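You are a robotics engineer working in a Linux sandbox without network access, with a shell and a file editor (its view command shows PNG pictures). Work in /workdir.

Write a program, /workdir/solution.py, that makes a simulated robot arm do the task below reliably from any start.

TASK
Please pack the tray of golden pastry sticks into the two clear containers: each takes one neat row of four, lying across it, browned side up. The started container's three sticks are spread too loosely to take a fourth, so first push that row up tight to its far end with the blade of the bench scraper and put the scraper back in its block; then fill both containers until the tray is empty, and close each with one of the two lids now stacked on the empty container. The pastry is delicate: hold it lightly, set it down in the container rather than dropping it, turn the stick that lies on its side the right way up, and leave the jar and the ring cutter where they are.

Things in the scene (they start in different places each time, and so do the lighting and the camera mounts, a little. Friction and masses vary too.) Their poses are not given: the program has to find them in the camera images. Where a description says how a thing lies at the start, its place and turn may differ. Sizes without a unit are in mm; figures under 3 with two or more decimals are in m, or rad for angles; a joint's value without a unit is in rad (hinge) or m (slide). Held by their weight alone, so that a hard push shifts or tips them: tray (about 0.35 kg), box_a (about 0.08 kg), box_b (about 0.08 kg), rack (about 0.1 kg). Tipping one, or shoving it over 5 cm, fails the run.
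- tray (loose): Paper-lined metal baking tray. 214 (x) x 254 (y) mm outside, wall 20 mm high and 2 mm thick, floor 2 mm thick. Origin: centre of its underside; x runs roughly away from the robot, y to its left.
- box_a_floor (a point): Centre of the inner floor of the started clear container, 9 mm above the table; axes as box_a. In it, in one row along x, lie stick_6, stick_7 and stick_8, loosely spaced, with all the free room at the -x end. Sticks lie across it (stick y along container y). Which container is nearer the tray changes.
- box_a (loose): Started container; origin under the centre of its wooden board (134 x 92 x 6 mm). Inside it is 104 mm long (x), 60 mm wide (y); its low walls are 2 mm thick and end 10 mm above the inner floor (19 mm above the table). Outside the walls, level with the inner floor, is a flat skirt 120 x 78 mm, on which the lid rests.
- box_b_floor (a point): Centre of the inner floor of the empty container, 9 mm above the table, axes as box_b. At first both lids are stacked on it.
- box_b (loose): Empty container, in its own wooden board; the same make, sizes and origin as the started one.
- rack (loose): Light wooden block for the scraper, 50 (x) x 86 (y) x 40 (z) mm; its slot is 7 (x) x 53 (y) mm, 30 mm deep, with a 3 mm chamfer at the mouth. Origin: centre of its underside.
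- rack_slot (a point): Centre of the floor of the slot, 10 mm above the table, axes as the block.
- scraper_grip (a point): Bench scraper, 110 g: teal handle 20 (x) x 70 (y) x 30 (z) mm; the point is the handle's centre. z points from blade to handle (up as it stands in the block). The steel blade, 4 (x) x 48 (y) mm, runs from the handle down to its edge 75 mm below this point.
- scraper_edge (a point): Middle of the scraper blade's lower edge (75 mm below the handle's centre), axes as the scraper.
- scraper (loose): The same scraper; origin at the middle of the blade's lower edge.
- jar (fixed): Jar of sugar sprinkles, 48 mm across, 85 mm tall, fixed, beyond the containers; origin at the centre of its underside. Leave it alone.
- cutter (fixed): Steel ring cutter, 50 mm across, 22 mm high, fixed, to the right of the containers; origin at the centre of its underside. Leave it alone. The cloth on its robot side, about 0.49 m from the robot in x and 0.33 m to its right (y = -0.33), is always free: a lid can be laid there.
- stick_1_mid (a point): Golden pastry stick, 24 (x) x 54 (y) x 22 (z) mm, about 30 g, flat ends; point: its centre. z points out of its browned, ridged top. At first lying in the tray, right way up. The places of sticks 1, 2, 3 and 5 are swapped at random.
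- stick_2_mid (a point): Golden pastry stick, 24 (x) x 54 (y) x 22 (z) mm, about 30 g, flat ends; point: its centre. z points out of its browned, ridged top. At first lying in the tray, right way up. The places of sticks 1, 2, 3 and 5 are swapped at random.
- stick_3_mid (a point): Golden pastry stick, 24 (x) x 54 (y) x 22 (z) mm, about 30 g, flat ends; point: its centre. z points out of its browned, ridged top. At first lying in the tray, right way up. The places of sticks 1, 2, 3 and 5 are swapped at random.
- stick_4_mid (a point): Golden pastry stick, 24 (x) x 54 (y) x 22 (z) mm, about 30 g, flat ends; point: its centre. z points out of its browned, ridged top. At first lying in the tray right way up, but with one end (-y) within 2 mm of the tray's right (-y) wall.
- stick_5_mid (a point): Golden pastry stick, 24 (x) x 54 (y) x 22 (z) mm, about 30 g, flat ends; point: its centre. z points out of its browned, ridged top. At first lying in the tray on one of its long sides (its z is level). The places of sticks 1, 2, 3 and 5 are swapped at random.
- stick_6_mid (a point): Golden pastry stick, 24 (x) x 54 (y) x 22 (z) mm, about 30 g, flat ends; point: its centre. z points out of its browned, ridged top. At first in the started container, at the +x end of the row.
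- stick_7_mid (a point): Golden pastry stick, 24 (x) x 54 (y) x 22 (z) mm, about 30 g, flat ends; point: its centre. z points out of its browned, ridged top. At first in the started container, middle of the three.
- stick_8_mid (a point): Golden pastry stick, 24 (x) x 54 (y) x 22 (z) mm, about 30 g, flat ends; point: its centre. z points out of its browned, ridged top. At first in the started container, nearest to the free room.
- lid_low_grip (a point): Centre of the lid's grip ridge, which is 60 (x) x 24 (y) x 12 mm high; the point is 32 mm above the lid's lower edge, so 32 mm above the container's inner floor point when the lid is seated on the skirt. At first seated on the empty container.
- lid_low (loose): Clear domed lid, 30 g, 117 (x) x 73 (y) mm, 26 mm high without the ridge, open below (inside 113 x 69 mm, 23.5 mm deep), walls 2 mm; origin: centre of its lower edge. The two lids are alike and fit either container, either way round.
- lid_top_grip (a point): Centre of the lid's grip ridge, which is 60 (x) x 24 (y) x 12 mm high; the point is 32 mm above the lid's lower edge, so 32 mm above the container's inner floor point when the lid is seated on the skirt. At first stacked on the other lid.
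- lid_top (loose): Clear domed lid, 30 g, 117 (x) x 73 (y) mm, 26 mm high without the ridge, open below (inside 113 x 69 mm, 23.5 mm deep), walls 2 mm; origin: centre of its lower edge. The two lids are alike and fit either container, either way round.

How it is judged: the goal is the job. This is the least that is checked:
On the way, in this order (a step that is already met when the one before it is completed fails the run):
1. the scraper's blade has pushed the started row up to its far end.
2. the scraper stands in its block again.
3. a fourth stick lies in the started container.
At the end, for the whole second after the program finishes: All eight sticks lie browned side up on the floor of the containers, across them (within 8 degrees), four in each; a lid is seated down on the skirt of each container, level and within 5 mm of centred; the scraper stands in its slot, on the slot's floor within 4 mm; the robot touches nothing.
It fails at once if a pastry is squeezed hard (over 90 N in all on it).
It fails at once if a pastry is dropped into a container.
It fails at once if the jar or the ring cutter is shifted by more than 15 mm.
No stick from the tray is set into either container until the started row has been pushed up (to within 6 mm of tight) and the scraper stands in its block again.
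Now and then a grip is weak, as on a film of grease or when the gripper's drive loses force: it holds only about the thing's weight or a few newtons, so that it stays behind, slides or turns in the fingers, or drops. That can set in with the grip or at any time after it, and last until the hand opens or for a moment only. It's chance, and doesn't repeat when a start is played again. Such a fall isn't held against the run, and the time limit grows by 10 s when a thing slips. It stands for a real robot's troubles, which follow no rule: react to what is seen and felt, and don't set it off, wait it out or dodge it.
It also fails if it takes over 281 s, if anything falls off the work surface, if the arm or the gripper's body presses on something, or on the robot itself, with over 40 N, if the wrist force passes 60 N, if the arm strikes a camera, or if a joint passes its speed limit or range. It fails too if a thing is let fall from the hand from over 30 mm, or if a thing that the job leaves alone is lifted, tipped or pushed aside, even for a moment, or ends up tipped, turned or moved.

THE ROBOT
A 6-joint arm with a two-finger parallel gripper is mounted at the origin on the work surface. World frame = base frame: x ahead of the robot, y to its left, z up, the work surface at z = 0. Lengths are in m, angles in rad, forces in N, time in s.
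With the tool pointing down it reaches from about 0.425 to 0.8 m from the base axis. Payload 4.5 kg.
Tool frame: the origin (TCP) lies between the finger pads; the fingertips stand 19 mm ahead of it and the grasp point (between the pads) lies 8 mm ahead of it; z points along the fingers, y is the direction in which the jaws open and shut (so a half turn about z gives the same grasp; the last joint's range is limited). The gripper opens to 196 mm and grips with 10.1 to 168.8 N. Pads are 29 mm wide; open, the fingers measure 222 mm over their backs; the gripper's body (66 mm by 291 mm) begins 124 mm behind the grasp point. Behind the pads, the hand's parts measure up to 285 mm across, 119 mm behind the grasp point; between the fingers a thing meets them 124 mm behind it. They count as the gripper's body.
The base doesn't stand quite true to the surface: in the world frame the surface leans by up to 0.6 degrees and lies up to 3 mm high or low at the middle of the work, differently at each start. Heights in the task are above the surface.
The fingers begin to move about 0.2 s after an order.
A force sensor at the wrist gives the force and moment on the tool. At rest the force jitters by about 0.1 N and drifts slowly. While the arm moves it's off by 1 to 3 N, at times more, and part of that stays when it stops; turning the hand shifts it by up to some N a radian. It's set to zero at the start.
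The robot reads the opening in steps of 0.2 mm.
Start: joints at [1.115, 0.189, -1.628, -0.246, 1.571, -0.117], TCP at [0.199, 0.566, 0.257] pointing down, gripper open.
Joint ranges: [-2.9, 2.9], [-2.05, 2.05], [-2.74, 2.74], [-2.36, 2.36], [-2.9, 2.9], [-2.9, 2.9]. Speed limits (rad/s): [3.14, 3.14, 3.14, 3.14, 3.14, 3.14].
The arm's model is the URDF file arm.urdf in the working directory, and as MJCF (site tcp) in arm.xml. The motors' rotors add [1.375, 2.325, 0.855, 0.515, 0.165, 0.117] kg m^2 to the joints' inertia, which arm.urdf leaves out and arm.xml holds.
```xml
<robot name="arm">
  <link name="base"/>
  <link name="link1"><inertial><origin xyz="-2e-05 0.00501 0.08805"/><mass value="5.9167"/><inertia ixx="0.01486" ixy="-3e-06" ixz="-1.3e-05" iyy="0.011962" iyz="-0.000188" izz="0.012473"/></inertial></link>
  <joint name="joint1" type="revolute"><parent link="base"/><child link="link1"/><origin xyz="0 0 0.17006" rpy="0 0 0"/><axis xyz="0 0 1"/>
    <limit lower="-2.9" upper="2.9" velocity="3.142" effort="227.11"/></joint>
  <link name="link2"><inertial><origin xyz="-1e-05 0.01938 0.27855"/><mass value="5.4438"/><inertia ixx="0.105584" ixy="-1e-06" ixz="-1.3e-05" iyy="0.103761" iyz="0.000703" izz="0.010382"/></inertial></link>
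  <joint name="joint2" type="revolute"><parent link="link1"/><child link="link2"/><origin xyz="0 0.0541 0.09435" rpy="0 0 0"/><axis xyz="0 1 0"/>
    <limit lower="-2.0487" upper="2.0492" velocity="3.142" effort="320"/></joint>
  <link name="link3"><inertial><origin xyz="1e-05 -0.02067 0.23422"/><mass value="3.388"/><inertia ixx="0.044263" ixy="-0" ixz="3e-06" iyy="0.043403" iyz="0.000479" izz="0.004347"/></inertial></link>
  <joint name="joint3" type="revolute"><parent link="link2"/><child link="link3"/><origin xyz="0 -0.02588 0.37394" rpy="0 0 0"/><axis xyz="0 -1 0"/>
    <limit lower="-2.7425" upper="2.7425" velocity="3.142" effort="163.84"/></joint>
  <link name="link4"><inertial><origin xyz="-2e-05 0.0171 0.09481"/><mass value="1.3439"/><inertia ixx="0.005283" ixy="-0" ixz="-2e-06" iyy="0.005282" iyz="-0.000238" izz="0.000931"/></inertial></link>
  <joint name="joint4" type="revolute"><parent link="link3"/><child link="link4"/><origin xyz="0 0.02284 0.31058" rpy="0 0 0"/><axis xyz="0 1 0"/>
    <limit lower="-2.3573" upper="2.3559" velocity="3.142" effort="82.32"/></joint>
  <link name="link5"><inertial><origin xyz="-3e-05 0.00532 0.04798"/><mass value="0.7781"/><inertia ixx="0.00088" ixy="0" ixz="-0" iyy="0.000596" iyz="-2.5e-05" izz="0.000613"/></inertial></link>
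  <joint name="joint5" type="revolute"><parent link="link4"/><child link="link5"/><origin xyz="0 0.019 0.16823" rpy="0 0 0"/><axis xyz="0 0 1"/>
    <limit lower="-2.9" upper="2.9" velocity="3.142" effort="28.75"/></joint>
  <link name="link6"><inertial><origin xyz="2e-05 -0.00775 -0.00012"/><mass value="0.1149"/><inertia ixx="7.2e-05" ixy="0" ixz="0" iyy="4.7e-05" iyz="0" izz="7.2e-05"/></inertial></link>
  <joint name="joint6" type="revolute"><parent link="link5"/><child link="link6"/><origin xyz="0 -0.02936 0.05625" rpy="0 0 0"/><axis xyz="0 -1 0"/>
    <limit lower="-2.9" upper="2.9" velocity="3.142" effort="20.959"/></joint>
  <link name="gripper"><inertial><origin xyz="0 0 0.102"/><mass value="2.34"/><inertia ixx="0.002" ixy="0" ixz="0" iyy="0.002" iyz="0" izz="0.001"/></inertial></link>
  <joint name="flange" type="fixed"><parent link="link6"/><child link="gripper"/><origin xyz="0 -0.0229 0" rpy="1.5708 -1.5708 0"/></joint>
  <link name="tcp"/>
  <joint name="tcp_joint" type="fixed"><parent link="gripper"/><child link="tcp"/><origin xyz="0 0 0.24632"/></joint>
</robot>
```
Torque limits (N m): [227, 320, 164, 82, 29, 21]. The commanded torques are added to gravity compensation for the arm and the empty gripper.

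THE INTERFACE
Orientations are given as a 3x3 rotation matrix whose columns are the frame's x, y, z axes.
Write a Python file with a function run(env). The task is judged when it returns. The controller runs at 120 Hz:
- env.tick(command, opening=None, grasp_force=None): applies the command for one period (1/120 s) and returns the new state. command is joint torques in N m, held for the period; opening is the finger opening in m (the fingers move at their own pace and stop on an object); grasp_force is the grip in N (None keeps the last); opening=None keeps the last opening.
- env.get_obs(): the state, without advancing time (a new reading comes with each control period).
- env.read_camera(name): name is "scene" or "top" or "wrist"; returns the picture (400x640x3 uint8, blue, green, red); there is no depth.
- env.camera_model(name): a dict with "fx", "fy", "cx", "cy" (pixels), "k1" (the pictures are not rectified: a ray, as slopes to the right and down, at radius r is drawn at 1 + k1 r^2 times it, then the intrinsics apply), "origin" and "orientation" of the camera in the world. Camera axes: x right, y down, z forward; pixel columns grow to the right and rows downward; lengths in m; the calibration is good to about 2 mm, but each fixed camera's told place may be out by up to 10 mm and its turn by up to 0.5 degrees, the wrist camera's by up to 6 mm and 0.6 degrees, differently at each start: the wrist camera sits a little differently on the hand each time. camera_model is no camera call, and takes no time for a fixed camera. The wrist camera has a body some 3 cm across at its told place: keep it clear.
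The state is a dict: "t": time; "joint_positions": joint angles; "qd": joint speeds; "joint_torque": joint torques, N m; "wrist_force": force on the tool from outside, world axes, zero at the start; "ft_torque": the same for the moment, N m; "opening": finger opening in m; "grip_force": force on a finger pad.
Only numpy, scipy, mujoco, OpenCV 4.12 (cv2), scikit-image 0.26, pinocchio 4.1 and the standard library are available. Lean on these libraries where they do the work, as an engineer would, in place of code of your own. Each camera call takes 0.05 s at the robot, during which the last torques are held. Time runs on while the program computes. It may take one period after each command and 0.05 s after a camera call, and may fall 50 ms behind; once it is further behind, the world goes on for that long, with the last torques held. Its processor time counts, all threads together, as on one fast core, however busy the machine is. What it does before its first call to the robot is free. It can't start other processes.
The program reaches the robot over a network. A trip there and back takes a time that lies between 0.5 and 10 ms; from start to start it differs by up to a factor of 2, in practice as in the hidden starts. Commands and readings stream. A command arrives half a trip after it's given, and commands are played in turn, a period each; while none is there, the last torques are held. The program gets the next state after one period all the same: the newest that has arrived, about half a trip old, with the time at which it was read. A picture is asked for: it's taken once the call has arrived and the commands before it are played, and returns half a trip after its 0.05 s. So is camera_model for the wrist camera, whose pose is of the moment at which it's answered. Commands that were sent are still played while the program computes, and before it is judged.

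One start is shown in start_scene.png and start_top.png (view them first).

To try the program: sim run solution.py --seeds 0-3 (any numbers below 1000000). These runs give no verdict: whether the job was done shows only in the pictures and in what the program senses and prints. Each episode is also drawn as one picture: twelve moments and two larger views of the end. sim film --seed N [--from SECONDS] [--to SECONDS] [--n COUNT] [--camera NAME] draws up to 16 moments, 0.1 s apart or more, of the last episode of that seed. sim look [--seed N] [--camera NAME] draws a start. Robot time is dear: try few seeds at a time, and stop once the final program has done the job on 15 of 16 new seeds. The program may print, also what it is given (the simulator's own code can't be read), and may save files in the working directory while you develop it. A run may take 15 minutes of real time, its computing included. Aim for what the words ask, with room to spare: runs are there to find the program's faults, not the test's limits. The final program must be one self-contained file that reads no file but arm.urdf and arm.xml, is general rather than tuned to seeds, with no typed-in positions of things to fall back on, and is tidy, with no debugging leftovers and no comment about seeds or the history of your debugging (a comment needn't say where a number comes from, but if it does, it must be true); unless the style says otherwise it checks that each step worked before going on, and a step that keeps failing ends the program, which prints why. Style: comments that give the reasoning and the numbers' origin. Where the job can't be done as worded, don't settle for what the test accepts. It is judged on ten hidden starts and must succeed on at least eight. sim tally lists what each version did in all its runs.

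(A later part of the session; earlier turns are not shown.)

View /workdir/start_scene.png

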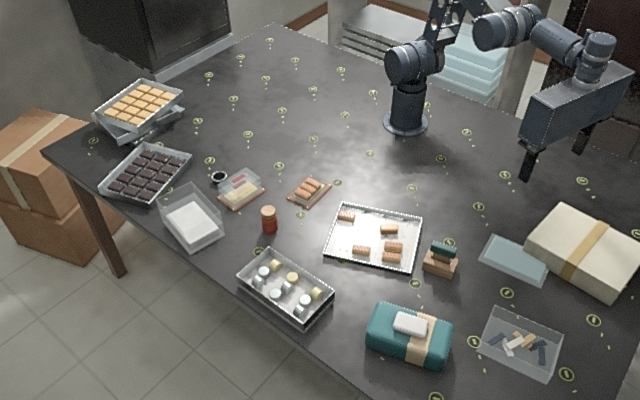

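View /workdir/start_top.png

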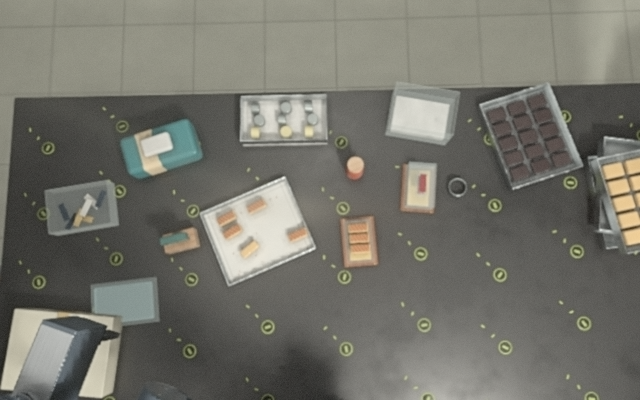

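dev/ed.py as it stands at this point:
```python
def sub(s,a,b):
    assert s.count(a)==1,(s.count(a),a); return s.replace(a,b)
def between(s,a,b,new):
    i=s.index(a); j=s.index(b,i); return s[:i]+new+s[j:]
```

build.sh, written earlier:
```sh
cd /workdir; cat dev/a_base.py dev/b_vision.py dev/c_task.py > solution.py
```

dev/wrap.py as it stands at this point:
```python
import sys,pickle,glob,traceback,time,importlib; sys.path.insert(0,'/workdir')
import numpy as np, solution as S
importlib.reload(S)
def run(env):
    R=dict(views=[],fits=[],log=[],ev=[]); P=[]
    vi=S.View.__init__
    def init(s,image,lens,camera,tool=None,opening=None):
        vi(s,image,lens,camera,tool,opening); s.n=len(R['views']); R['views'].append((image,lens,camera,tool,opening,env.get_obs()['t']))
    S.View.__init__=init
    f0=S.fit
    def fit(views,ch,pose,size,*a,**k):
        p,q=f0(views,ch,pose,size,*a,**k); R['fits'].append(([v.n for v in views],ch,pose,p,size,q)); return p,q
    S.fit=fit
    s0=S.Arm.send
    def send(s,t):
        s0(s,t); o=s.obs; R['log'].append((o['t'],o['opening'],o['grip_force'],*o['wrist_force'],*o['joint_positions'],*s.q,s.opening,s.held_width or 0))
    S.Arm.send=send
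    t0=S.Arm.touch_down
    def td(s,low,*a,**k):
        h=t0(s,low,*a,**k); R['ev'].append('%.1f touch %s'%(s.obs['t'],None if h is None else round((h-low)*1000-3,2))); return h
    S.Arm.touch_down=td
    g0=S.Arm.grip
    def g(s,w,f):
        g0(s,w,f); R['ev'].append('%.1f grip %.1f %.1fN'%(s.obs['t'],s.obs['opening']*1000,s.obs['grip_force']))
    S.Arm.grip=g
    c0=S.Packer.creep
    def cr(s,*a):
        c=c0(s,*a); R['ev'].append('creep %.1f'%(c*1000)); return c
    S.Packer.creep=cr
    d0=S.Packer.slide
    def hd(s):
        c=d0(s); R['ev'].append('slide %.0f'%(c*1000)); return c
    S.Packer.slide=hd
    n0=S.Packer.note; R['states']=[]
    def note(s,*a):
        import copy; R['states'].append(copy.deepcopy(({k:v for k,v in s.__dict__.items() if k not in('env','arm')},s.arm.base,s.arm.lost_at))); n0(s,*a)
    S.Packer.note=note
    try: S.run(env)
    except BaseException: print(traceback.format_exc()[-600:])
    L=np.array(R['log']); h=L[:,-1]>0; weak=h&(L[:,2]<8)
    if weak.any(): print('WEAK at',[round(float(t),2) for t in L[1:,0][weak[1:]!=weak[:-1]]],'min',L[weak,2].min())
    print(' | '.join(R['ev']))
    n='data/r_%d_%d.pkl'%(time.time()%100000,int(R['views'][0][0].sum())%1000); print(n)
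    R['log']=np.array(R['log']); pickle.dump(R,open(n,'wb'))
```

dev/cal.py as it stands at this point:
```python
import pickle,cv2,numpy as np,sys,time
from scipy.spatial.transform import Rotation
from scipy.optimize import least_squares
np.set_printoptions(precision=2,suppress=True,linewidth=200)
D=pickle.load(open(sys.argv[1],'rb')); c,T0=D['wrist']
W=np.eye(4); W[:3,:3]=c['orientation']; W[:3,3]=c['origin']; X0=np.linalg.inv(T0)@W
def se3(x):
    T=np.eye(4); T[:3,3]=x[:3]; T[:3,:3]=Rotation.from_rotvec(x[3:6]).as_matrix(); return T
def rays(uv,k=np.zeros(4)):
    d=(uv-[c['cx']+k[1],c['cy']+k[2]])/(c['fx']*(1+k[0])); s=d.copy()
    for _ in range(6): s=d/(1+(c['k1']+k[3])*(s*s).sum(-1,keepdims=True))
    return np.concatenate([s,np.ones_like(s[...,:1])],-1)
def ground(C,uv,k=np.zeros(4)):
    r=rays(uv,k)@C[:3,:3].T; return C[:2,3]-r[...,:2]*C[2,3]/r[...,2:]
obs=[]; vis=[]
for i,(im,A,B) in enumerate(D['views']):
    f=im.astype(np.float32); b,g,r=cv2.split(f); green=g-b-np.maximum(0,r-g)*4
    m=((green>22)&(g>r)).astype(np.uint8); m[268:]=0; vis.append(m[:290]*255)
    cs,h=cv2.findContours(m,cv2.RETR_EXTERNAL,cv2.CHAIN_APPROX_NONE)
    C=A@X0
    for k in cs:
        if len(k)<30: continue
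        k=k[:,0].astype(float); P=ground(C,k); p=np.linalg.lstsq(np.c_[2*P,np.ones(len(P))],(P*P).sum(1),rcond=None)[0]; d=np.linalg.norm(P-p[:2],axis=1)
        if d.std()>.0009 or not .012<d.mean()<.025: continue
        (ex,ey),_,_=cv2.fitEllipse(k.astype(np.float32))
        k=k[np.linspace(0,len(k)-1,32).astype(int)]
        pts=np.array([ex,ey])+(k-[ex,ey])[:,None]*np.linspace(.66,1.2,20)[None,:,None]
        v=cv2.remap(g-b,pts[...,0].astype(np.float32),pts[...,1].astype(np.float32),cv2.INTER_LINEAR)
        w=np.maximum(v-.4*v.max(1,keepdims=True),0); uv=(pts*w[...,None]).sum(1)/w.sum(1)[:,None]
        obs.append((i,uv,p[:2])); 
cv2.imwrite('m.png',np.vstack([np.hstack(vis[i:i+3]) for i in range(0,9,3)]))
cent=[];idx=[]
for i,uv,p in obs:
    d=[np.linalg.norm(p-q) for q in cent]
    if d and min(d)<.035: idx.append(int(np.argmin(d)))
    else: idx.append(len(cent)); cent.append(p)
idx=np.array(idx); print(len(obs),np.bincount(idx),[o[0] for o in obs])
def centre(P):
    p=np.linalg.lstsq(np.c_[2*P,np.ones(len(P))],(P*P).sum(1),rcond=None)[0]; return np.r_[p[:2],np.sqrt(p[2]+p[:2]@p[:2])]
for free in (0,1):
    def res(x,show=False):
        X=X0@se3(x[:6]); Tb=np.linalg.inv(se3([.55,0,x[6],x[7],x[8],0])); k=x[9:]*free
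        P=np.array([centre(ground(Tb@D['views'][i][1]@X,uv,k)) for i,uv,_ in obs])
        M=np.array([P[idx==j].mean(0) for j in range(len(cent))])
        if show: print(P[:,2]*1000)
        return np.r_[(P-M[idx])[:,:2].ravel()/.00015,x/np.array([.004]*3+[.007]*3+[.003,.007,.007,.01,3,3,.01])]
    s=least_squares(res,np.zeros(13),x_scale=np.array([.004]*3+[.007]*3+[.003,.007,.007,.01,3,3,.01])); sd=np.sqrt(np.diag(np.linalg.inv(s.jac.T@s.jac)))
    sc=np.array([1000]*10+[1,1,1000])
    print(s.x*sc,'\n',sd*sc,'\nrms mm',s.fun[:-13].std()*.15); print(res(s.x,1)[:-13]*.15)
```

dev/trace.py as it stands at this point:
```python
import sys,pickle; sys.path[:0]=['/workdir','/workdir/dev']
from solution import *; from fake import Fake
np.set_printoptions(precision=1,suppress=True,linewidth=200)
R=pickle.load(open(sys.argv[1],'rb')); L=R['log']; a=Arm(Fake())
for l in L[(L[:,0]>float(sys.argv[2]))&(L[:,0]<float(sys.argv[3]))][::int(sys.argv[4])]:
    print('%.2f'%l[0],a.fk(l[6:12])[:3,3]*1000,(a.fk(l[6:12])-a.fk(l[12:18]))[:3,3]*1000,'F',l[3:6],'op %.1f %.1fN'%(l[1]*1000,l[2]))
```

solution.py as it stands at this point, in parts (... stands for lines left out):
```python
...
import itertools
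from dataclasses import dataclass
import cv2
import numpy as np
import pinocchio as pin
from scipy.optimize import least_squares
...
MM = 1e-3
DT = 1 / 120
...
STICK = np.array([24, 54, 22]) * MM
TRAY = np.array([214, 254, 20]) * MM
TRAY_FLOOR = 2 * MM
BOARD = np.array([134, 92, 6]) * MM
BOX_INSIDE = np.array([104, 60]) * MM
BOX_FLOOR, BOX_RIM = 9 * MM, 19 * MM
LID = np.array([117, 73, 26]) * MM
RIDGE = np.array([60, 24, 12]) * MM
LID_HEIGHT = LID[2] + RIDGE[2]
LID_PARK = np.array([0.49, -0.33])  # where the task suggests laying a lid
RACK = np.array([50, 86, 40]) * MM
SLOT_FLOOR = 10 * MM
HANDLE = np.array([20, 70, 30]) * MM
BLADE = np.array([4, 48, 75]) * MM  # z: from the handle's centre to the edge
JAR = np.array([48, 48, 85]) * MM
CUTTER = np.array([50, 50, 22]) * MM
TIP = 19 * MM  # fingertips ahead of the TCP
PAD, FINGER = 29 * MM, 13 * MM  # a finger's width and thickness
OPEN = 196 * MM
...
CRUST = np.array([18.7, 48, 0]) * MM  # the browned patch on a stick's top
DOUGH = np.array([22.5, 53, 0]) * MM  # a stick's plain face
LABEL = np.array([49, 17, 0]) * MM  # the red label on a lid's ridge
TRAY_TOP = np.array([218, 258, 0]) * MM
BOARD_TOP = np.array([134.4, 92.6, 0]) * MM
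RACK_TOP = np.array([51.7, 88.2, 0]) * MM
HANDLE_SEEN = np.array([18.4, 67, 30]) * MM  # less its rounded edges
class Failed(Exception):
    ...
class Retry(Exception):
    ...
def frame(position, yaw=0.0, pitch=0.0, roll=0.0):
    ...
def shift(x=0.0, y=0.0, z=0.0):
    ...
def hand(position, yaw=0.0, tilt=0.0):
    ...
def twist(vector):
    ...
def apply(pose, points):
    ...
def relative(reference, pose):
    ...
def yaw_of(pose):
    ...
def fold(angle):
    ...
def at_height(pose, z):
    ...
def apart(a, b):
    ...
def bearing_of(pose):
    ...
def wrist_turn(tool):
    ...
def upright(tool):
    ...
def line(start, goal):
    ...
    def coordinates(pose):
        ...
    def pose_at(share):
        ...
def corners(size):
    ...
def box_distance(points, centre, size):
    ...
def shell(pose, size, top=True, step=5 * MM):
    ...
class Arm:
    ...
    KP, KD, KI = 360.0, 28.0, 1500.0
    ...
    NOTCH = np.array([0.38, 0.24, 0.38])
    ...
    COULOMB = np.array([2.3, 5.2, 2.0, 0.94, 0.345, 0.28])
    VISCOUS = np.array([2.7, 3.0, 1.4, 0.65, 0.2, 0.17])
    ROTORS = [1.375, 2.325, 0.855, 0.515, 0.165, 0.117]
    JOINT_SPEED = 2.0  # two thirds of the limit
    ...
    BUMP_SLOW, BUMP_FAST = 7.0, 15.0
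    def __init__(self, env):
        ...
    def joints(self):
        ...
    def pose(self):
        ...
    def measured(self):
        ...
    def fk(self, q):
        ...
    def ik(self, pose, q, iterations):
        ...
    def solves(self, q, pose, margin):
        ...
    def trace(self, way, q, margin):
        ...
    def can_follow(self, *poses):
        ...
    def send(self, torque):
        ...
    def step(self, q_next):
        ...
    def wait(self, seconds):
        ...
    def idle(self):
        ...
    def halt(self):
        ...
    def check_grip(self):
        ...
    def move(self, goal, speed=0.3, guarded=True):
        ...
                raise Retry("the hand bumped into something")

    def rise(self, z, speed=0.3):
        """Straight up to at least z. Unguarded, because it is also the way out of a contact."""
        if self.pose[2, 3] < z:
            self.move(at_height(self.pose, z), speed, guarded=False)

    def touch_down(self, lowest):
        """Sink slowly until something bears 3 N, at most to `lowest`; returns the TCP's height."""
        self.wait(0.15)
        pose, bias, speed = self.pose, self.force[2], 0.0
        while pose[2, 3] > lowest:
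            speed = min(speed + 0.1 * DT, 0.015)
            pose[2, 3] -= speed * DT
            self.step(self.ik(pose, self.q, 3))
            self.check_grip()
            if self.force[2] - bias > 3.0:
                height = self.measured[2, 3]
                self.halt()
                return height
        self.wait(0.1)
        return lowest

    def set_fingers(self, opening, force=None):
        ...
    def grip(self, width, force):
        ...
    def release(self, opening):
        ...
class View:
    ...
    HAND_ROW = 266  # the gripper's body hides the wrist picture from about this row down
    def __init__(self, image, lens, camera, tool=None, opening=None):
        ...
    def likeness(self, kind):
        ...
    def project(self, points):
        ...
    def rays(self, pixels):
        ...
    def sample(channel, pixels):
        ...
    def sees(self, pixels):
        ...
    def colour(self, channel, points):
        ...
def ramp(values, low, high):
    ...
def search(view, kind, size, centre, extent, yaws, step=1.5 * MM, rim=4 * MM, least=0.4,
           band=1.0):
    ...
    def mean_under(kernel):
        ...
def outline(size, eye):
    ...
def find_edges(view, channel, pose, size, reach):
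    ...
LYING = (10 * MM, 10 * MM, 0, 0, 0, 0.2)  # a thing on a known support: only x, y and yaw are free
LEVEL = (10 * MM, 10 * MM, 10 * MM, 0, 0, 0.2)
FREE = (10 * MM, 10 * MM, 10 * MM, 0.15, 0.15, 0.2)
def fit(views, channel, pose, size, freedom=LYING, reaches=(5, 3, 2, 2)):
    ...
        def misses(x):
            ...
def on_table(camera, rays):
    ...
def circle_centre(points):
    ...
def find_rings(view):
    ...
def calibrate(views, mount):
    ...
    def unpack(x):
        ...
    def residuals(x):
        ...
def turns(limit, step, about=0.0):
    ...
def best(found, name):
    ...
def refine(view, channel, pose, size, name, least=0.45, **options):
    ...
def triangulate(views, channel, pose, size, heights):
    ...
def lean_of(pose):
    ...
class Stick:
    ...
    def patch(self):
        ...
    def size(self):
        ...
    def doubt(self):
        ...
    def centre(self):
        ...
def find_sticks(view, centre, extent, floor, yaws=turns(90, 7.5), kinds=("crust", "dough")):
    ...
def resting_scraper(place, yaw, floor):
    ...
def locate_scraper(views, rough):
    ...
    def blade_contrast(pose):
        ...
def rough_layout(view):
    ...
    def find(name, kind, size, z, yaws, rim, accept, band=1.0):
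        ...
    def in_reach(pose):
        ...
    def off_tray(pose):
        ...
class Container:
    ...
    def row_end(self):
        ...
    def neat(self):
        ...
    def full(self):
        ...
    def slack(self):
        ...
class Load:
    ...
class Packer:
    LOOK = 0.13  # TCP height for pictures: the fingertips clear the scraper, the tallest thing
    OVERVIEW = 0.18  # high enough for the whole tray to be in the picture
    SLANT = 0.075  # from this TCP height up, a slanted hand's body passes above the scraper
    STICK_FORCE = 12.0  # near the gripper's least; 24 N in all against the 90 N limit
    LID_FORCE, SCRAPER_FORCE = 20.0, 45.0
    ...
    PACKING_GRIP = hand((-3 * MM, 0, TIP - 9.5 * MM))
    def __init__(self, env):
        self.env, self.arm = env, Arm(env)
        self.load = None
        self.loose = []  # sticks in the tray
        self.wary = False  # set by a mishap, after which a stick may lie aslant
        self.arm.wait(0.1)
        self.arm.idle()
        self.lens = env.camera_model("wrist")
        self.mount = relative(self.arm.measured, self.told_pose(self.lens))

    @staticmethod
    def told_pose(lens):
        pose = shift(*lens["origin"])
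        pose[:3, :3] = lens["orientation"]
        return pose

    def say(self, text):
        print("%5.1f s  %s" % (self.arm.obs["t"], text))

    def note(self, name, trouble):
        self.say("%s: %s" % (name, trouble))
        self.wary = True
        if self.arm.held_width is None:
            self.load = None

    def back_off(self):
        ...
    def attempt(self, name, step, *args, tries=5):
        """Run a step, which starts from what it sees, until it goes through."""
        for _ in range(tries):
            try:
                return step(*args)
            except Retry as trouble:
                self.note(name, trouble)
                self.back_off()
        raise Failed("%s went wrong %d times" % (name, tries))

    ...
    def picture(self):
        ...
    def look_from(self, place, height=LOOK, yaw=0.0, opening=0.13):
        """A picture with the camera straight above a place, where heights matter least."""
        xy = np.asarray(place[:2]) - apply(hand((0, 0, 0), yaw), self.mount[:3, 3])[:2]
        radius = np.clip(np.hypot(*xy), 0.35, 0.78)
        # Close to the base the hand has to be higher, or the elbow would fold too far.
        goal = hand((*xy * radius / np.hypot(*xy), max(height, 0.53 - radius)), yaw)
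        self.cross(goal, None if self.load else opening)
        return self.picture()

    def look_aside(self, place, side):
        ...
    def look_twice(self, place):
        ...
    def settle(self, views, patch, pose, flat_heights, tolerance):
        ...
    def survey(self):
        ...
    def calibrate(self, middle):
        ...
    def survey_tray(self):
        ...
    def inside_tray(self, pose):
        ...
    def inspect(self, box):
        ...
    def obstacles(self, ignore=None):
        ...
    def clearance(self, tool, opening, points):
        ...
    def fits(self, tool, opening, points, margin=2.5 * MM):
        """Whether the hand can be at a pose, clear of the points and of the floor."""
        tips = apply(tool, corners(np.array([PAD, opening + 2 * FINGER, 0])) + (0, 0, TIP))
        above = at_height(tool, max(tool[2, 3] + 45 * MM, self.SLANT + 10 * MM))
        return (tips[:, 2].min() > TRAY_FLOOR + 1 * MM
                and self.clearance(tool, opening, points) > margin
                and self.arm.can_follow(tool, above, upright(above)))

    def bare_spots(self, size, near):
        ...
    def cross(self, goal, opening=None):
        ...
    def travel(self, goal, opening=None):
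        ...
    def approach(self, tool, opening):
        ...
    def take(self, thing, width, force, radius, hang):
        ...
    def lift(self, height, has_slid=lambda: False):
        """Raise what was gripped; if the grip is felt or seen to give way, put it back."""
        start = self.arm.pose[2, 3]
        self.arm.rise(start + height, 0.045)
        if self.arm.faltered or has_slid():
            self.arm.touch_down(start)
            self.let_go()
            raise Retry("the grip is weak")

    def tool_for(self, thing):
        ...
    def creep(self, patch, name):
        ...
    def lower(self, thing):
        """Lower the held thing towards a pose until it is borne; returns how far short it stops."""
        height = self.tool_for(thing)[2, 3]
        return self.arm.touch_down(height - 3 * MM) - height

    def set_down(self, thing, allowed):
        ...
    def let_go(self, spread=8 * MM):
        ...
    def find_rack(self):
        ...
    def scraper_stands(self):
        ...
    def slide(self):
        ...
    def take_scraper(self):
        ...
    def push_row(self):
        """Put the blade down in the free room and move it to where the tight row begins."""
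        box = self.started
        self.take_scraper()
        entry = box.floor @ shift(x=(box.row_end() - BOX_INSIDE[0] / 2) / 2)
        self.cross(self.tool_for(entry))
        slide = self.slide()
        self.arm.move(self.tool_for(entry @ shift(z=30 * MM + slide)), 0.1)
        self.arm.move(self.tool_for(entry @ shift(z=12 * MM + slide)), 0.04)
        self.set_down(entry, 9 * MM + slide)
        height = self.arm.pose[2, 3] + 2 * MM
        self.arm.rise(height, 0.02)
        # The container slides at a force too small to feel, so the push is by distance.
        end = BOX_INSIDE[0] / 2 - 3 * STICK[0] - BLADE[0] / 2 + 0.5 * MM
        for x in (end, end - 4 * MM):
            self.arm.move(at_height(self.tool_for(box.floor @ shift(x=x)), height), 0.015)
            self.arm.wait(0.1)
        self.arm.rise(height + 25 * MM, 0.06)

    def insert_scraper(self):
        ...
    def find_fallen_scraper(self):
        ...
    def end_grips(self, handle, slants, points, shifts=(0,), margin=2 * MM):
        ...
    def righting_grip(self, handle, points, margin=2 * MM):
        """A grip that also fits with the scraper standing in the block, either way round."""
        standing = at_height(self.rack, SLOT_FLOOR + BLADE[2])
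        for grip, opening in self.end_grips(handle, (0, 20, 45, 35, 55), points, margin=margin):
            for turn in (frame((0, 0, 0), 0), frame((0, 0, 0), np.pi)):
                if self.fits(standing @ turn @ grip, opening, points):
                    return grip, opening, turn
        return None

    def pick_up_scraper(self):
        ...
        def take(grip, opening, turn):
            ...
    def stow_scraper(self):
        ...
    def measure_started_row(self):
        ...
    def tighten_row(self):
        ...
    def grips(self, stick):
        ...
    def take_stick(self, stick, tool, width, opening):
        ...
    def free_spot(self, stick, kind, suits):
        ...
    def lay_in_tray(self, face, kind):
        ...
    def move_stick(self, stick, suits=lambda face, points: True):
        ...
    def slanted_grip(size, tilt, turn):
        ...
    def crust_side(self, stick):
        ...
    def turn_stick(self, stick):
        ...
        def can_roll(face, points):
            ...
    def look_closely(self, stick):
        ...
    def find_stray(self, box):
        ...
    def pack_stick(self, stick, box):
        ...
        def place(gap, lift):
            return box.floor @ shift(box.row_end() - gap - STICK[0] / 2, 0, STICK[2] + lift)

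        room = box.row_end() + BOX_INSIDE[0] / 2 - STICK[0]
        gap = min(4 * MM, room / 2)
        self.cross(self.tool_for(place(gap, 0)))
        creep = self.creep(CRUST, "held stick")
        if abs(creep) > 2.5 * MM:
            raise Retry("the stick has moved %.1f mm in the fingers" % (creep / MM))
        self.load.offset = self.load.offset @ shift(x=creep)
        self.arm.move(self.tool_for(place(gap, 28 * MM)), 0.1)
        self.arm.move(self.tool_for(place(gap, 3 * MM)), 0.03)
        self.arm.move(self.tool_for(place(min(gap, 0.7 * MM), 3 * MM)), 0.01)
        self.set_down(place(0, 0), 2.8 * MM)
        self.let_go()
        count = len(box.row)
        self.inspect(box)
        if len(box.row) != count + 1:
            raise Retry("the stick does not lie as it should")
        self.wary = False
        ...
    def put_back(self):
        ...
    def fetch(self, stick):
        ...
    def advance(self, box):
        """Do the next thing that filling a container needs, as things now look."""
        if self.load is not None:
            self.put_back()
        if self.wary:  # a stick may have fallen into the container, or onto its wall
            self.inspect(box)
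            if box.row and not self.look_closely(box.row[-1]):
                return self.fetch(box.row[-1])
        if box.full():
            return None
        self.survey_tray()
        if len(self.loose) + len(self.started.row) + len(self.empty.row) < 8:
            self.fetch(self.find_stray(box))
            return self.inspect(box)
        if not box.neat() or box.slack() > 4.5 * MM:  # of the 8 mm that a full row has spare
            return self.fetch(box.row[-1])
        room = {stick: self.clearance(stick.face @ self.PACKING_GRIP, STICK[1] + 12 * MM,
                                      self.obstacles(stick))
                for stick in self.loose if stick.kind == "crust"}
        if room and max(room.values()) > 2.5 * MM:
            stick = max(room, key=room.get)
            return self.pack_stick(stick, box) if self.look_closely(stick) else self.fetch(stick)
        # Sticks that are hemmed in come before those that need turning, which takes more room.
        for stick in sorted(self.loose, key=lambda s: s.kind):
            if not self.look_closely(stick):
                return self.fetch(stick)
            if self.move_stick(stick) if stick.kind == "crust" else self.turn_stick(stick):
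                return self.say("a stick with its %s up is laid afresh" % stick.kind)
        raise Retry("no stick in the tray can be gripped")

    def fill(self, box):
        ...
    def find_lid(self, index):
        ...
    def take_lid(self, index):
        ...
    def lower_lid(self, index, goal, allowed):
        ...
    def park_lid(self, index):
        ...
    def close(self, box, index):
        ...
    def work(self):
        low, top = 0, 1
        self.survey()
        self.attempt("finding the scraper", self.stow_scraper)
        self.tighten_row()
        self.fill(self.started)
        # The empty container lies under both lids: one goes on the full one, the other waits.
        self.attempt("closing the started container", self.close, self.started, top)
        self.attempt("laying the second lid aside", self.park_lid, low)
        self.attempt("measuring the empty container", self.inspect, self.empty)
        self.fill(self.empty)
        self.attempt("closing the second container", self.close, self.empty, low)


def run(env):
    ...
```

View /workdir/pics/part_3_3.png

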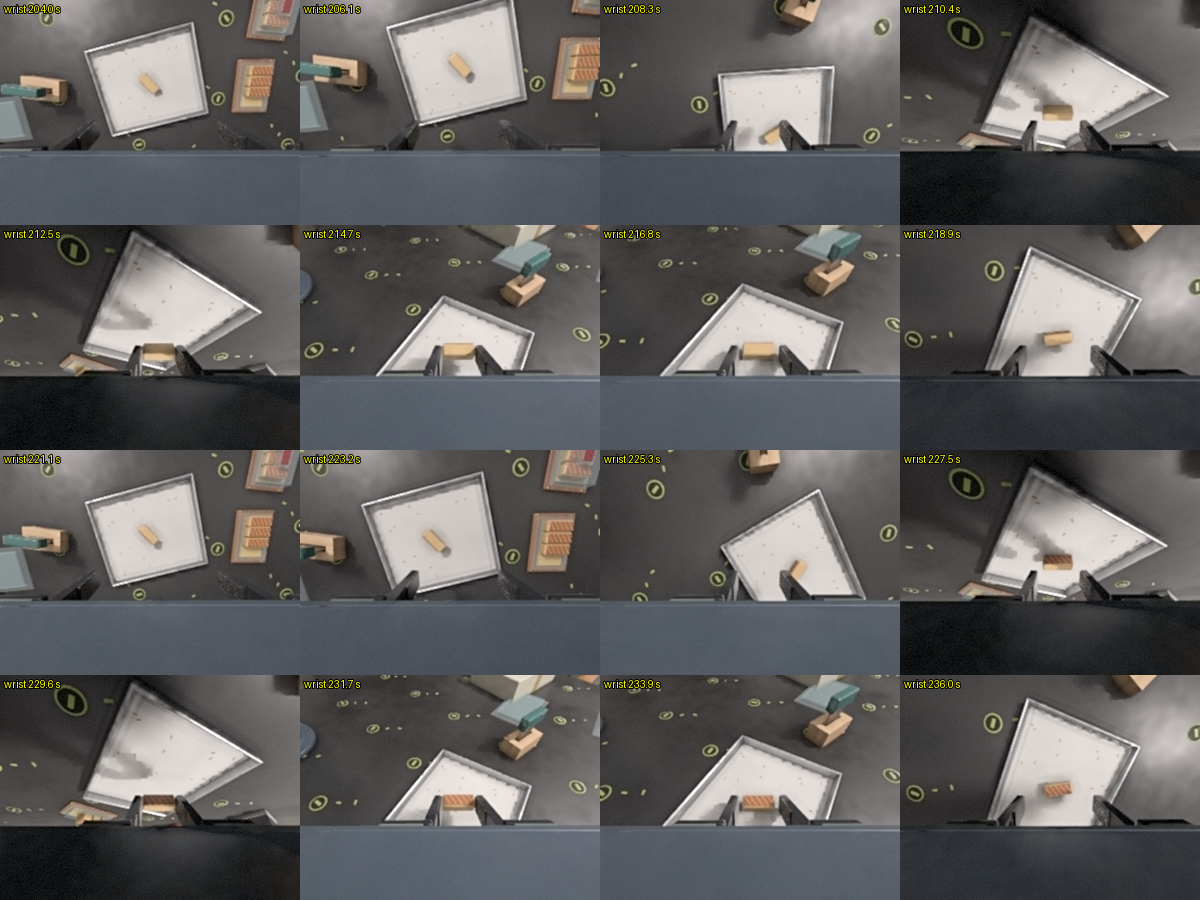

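```bash
cd /workdir; python3 - <<'EOF'
import sys; sys.path.insert(0,'dev')
from ed import *
c=open('dev/c_task.py').read()
c=sub(c,'''        self.wary = False  # set by a mishap, after which a stick may lie aslant
''','''        self.setbacks = 0  # since the last step that went through
''')
c=sub(c,'''    def say(self''','''    @property
    def wary(self):
        """After a mishap things may have moved or may lie aslant, and get a closer look."""
        return self.setbacks > 0

    def say(self''')
c=sub(c,"        self.wary = True\n","        self.setbacks += 1\n")
c=c.replace("        self.wary = False\n","")
c=sub(c,'''                return step(*args)
''','''                step(*args)
                self.setbacks = 0
                return
''')
c=sub(c,'''        radius = np.clip(np.hypot(*xy), 0.35''','''        if self.setbacks > 1:  # glare can spoil a picture, but not from another place as well
            xy += 30 * MM * np.array([np.cos(2.4 * self.setbacks), np.sin(2.4 * self.setbacks)])
        radius = np.clip(np.hypot(*xy), 0.35''')
c=sub(c,'''        return (tips[:, 2].min() > TRAY_FLOOR + 1 * MM
''','''        # Slanted further, the body and the camera would come down among things that are not mapped.
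        return (lean_of(tool) < np.radians(52) and tips[:, 2].min() > TRAY_FLOOR + 1 * MM
''')
c=sub(c,"(0, 20, 45, 35, 55)","(0, 20, 45, 35)")
c=sub(c,"touch_down(height - 3 * MM)","touch_down(height - 5 * MM)")
c=sub(c,'''        self.attempt("finding the scraper", self.stow_scraper)
''','')
c=sub(c,'''        box = self.started
        self.take_scraper()
''','''        box = self.started
        self.stow_scraper()  # which measures it, if it stands there
        self.take_scraper()
''')
c=sub(c,'''            return self.pack_stick(stick, box) if self.look_closely(stick) else self.fetch(stick)
''','''            if self.wary and not self.look_closely(stick):
                return self.fetch(stick)
            return self.pack_stick(stick, box)
''')
c=sub(c,'''            if not self.look_closely(stick):
                return self.fetch(stick)
            if self.move''','''            if (self.wary or stick.kind == "dough") and not self.look_closely(stick):
                return self.fetch(stick)
            if self.move''')
open('dev/c_task.py','w').write(c)
w=open('dev/wrap.py').read()
w=sub(w,"R['log']=np.array(R['log']); pickle","import cv2; R['views']=[(cv2.imencode('.png',v[0][:285])[1],*v[1:]) for v in R['views']]; R['log']=np.array(R['log']); pickle")
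w=sub(w,"(L[:,2]<8)","(L[:,2]<10)").replace("touch_down(s","touch_down(s").replace("*1000-3,2","*1000-5,2")
w=sub(w,"    print(' | '","""    Q={}
    for f in R['fits']:
        if len(f[0])==1 and f[5]>.3: Q.setdefault('%.0f'%(f[4][0]*1000),[]).append(f[5])
    print('minq',{k:round(float(min(v)),2) for k,v in Q.items()})
    print(' | '""")
open('dev/wrap.py','w').write(w)
open('dev/load.py','w').write('''import pickle,cv2,numpy as np
def load(f):
    R=pickle.load(open(f,'rb'))
    R['views']=[(v[0] if v[0].ndim==3 else np.pad(cv2.imdecode(v[0],1),((0,115),(0,0),(0,0))),*v[1:]) for v in R['views']]; return R
''')
for f in ('show','meas2'):
    s=open(f'dev/{f}.py').read().replace("R=pickle.load(open(sys.argv[1],'rb'))","from load import load; R=load(sys.argv[1])"); open(f'dev/{f}.py','w').write(s)
EOF
sh dev/build.sh; rm data/r_25* data/r_266*; time sim run dev/wrap.py --seeds 4-7
```

```text
seed 4: ran (155.21 s, 3.75 s of it while the program computed)
  peaks (forces smoothed over 0.04 s; joint_speed as a share of its limit): {'wrist_N': 6.48, 'joint_speed': 0.64}
  printed:
     11.4 s  calibrated to 0.29 mm
     39.1 s  the row is -0.2 mm from tight, the scraper stands in its block
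     50.5 s  a stick is packed, 4 in the row
     61.4 s  a lid is seated, 0.1 mm off centre
     81.3 s  a stick is packed, 1 in the row
     91.6 s  a stick is packed, 2 in the row
     99.6 s  a stick with its crust up is laid afresh
    109.5 s  a stick is packed, 3 in the row
    118.6 s  a stick with its dough up is laid afresh
    130.9 s  a stick with its dough up is laid afresh
    142.0 s  a stick is packed, 4 in the row
    153.4 s  a lid is seated, 2.5 mm off centre
    153.4 s  done
    minq {'218': 0.99, '19': 0.3, '22': 0.95, '134': 0.91, '52': 0.75, '18': 0.96, '49': 0.97}
    19.7 grip 19.7 45.0N | slide 0 | slide 0 | 25.7 touch -0.74 | slide 0 | 34.9 touch -0.03 | 43.1 grip 54.0 12.0N | creep 0.0 | 48.3 touch -0.6 | 54.8 grip 23.9 20.0N | creep 0.1 | 58.5 touch -0.06 | 65.7 grip 23.9 20.0N | 69.5 touch -0.13 | 75.4 grip 54.0 12.0N | creep -0.1 | 79.3 touch -0.3 | 85.4 grip 54.0 12.0N | creep 0.0 | 89.7 touch -0.45 | 95.8 grip 23.9 12.0N | 98.8 touch 0.1 | 103.5 grip 54.0 12.0N | creep 0.0 | 107.5 touch -0.36 | 114.5 grip 54.0 12.0N | 117.8 touch -0.15 | 125.1 grip 54.0 12.0N | 130.1 touch 0.73 | 135.7 grip 54.0 12.0N | creep 0.1 | 140.0 touch -0.38 | 146.3 grip 23.9 20.0N | creep 0.2 | 150.5 touch -2.7
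    data/r_27507_355.pkl
seed 5: ran (170.88 s, 3.92 s of it while the program computed)
  peaks (forces smoothed over 0.04 s; joint_speed as a share of its limit): {'wrist_N': 6.66, 'joint_speed': 0.64}
  printed:
     11.5 s  calibrated to 0.26 mm
     37.9 s  the row is 0.1 mm from tight, the scraper stands in its block
     47.9 s  a stick is packed, 4 in the row
     58.7 s  a lid is seated, 0.6 mm off centre
     79.4 s  a stick is packed, 1 in the row
     91.3 s  a stick is packed, 2 in the row
     99.5 s  a stick with its crust up is laid afresh
    110.5 s  a stick is packed, 3 in the row
    120.2 s  a stick with its dough up is laid afresh
    128.9 s  filling: the grip is weak
    147.2 s  a stick with its dough up is laid afresh
    158.5 s  a stick is packed, 4 in the row
    169.0 s  a lid is seated, 0.3 mm off centre
    169.0 s  done
    WEAK at [126.89, 127.01] min 4.8487211018800735
    minq {'218': 0.99, '19': 0.75, '22': 0.93, '134': 0.95, '52': 0.79, '18': 0.9, '49': 0.94}
    18.9 grip 19.7 45.0N | slide 1 | slide 8 | 25.1 touch -0.85 | slide 2 | 34.0 touch -2.16 | 41.6 grip 54.0 12.0N | creep 0.4 | 45.6 touch 0.36 | 52.1 grip 23.9 20.0N | creep -0.5 | 55.8 touch -0.5 | 63.0 grip 23.9 20.0N | 66.2 touch 0.49 | 72.5 grip 54.0 12.0N | creep 0.3 | 77.2 touch 0.5 | 84.2 grip 54.0 12.0N | creep 0.2 | 89.1 touch 0.64 | 95.6 grip 23.9 12.0N | 98.7 touch -0.18 | 103.5 grip 54.0 12.0N | creep -0.1 | 108.3 touch 0.56 | 116.1 grip 54.0 12.0N | 119.4 touch 0.04 | 126.8 grip 53.8 12.0N | 128.1 touch -2.83 | 141.4 grip 53.8 12.0N | 146.3 touch 0.43 | 151.8 grip 54.0 12.0N | creep -0.0 | 156.5 touch 0.55 | 162.5 grip 23.9 20.0N | creep 0.2 | 166.1 touch 0.9
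    data/r_27514_32.pkl
seed 6: ran (156.86 s, 3.23 s of it while the program computed)
  peaks (forces smoothed over 0.04 s; joint_speed as a share of its limit): {'wrist_N': 6.71, 'joint_speed': 0.64}
  printed:
     11.5 s  calibrated to 0.17 mm
     38.8 s  the row is 0.0 mm from tight, the scraper stands in its block
     49.6 s  a stick is packed, 4 in the row
     60.5 s  a lid is seated, 0.2 mm off centre
     82.5 s  a stick is packed, 1 in the row
     95.3 s  a stick is packed, 2 in the row
    104.2 s  a stick with its crust up is laid afresh
    115.7 s  a stick is packed, 3 in the row
    130.8 s  a stick with its dough up is laid afresh
    144.3 s  a stick is packed, 4 in the row
    155.1 s  a lid is seated, 0.1 mm off centre
    155.1 s  done
    minq {'218': 0.98, '19': 0.38, '22': 0.95, '134': 0.94, '52': 0.8, '18': 0.96, '49': 0.97}
    19.5 grip 19.7 45.0N | slide 0 | slide 0 | 25.5 touch -0.28 | slide 0 | 34.6 touch -0.05 | 43.1 grip 54.0 12.0N | creep 0.2 | 47.7 touch -0.2 | 53.8 grip 23.9 20.0N | creep -0.1 | 57.5 touch 0.12 | 64.8 grip 23.9 20.0N | 68.3 touch -2.71 | 75.1 grip 54.0 12.0N | creep -0.1 | 80.3 touch -0.23 | 87.7 grip 54.0 12.0N | creep 0.1 | 93.2 touch -0.25 | 100.3 grip 23.9 12.0N | 103.3 touch -0.02 | 108.2 grip 54.0 12.0N | creep 0.1 | 113.5 touch -0.16 | 123.3 grip 54.0 12.0N | 129.9 touch 0.58 | 136.9 grip 54.0 12.0N | creep 0.2 | 142.1 touch -0.18 | 148.4 grip 23.9 20.0N | creep 0.4 | 152.1 touch 0.16
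    data/r_27507_726.pkl
seed 7: ran (149.22 s, 3.53 s of it while the program computed)
  peaks (forces smoothed over 0.04 s; joint_speed as a share of its limit): {'wrist_N': 6.7, 'joint_speed': 0.64}
  printed:
     11.5 s  calibrated to 0.36 mm
     38.9 s  the row is 0.3 mm from tight, the scraper stands in its block
     49.5 s  a stick is packed, 4 in the row
     60.8 s  a lid is seated, 3.1 mm off centre
     82.1 s  a stick is packed, 1 in the row
     93.3 s  a stick is packed, 2 in the row
    101.5 s  a stick with its crust up is laid afresh
    111.7 s  a stick is packed, 3 in the row
    124.4 s  a stick with its dough up is laid afresh
    135.9 s  a stick is packed, 4 in the row
    147.4 s  a lid is seated, 2.6 mm off centre
    147.4 s  done
    minq {'218': 0.99, '19': 0.88, '22': 0.69, '134': 0.94, '52': 0.84, '18': 0.93, '49': 0.88}
    19.6 grip 19.7 45.0N | slide 0 | slide 0 | 25.6 touch 0.37 | slide 0 | 34.6 touch -0.06 | 43.2 grip 54.0 12.0N | creep 0.7 | 47.6 touch 0.15 | 53.9 grip 23.9 20.0N | creep 0.0 | 57.9 touch -2.56 | 65.2 grip 23.9 20.0N | 68.8 touch -0.19 | 74.9 grip 54.0 12.0N | creep 0.8 | 79.9 touch 0.16 | 86.2 grip 54.0 12.0N | creep 0.8 | 91.2 touch 0.15 | 97.3 grip 23.9 12.0N | 100.7 touch -5.0 | 105.5 grip 54.0 12.0N | creep 0.5 | 109.5 touch 0.12 | 118.5 grip 53.8 12.0N | 123.6 touch 0.89 | 129.3 grip 54.0 12.0N | creep 0.5 | 133.7 touch 0.21 | 140.4 grip 23.9 20.0N | creep 0.3 | 144.5 touch -2.64
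    data/r_27505_82.pkl
seed 4 drawn, picture: /workdir/pics/film_19_4.png
seed 5 drawn, picture: /workdir/pics/film_19_5.png
seed 6 drawn, picture: /workdir/pics/film_19_6.png
seed 7 drawn, picture: /workdir/pics/film_19_7.png
4 run

real	2m5.351s
user	0m0.022s
sys	0m0.004s
```

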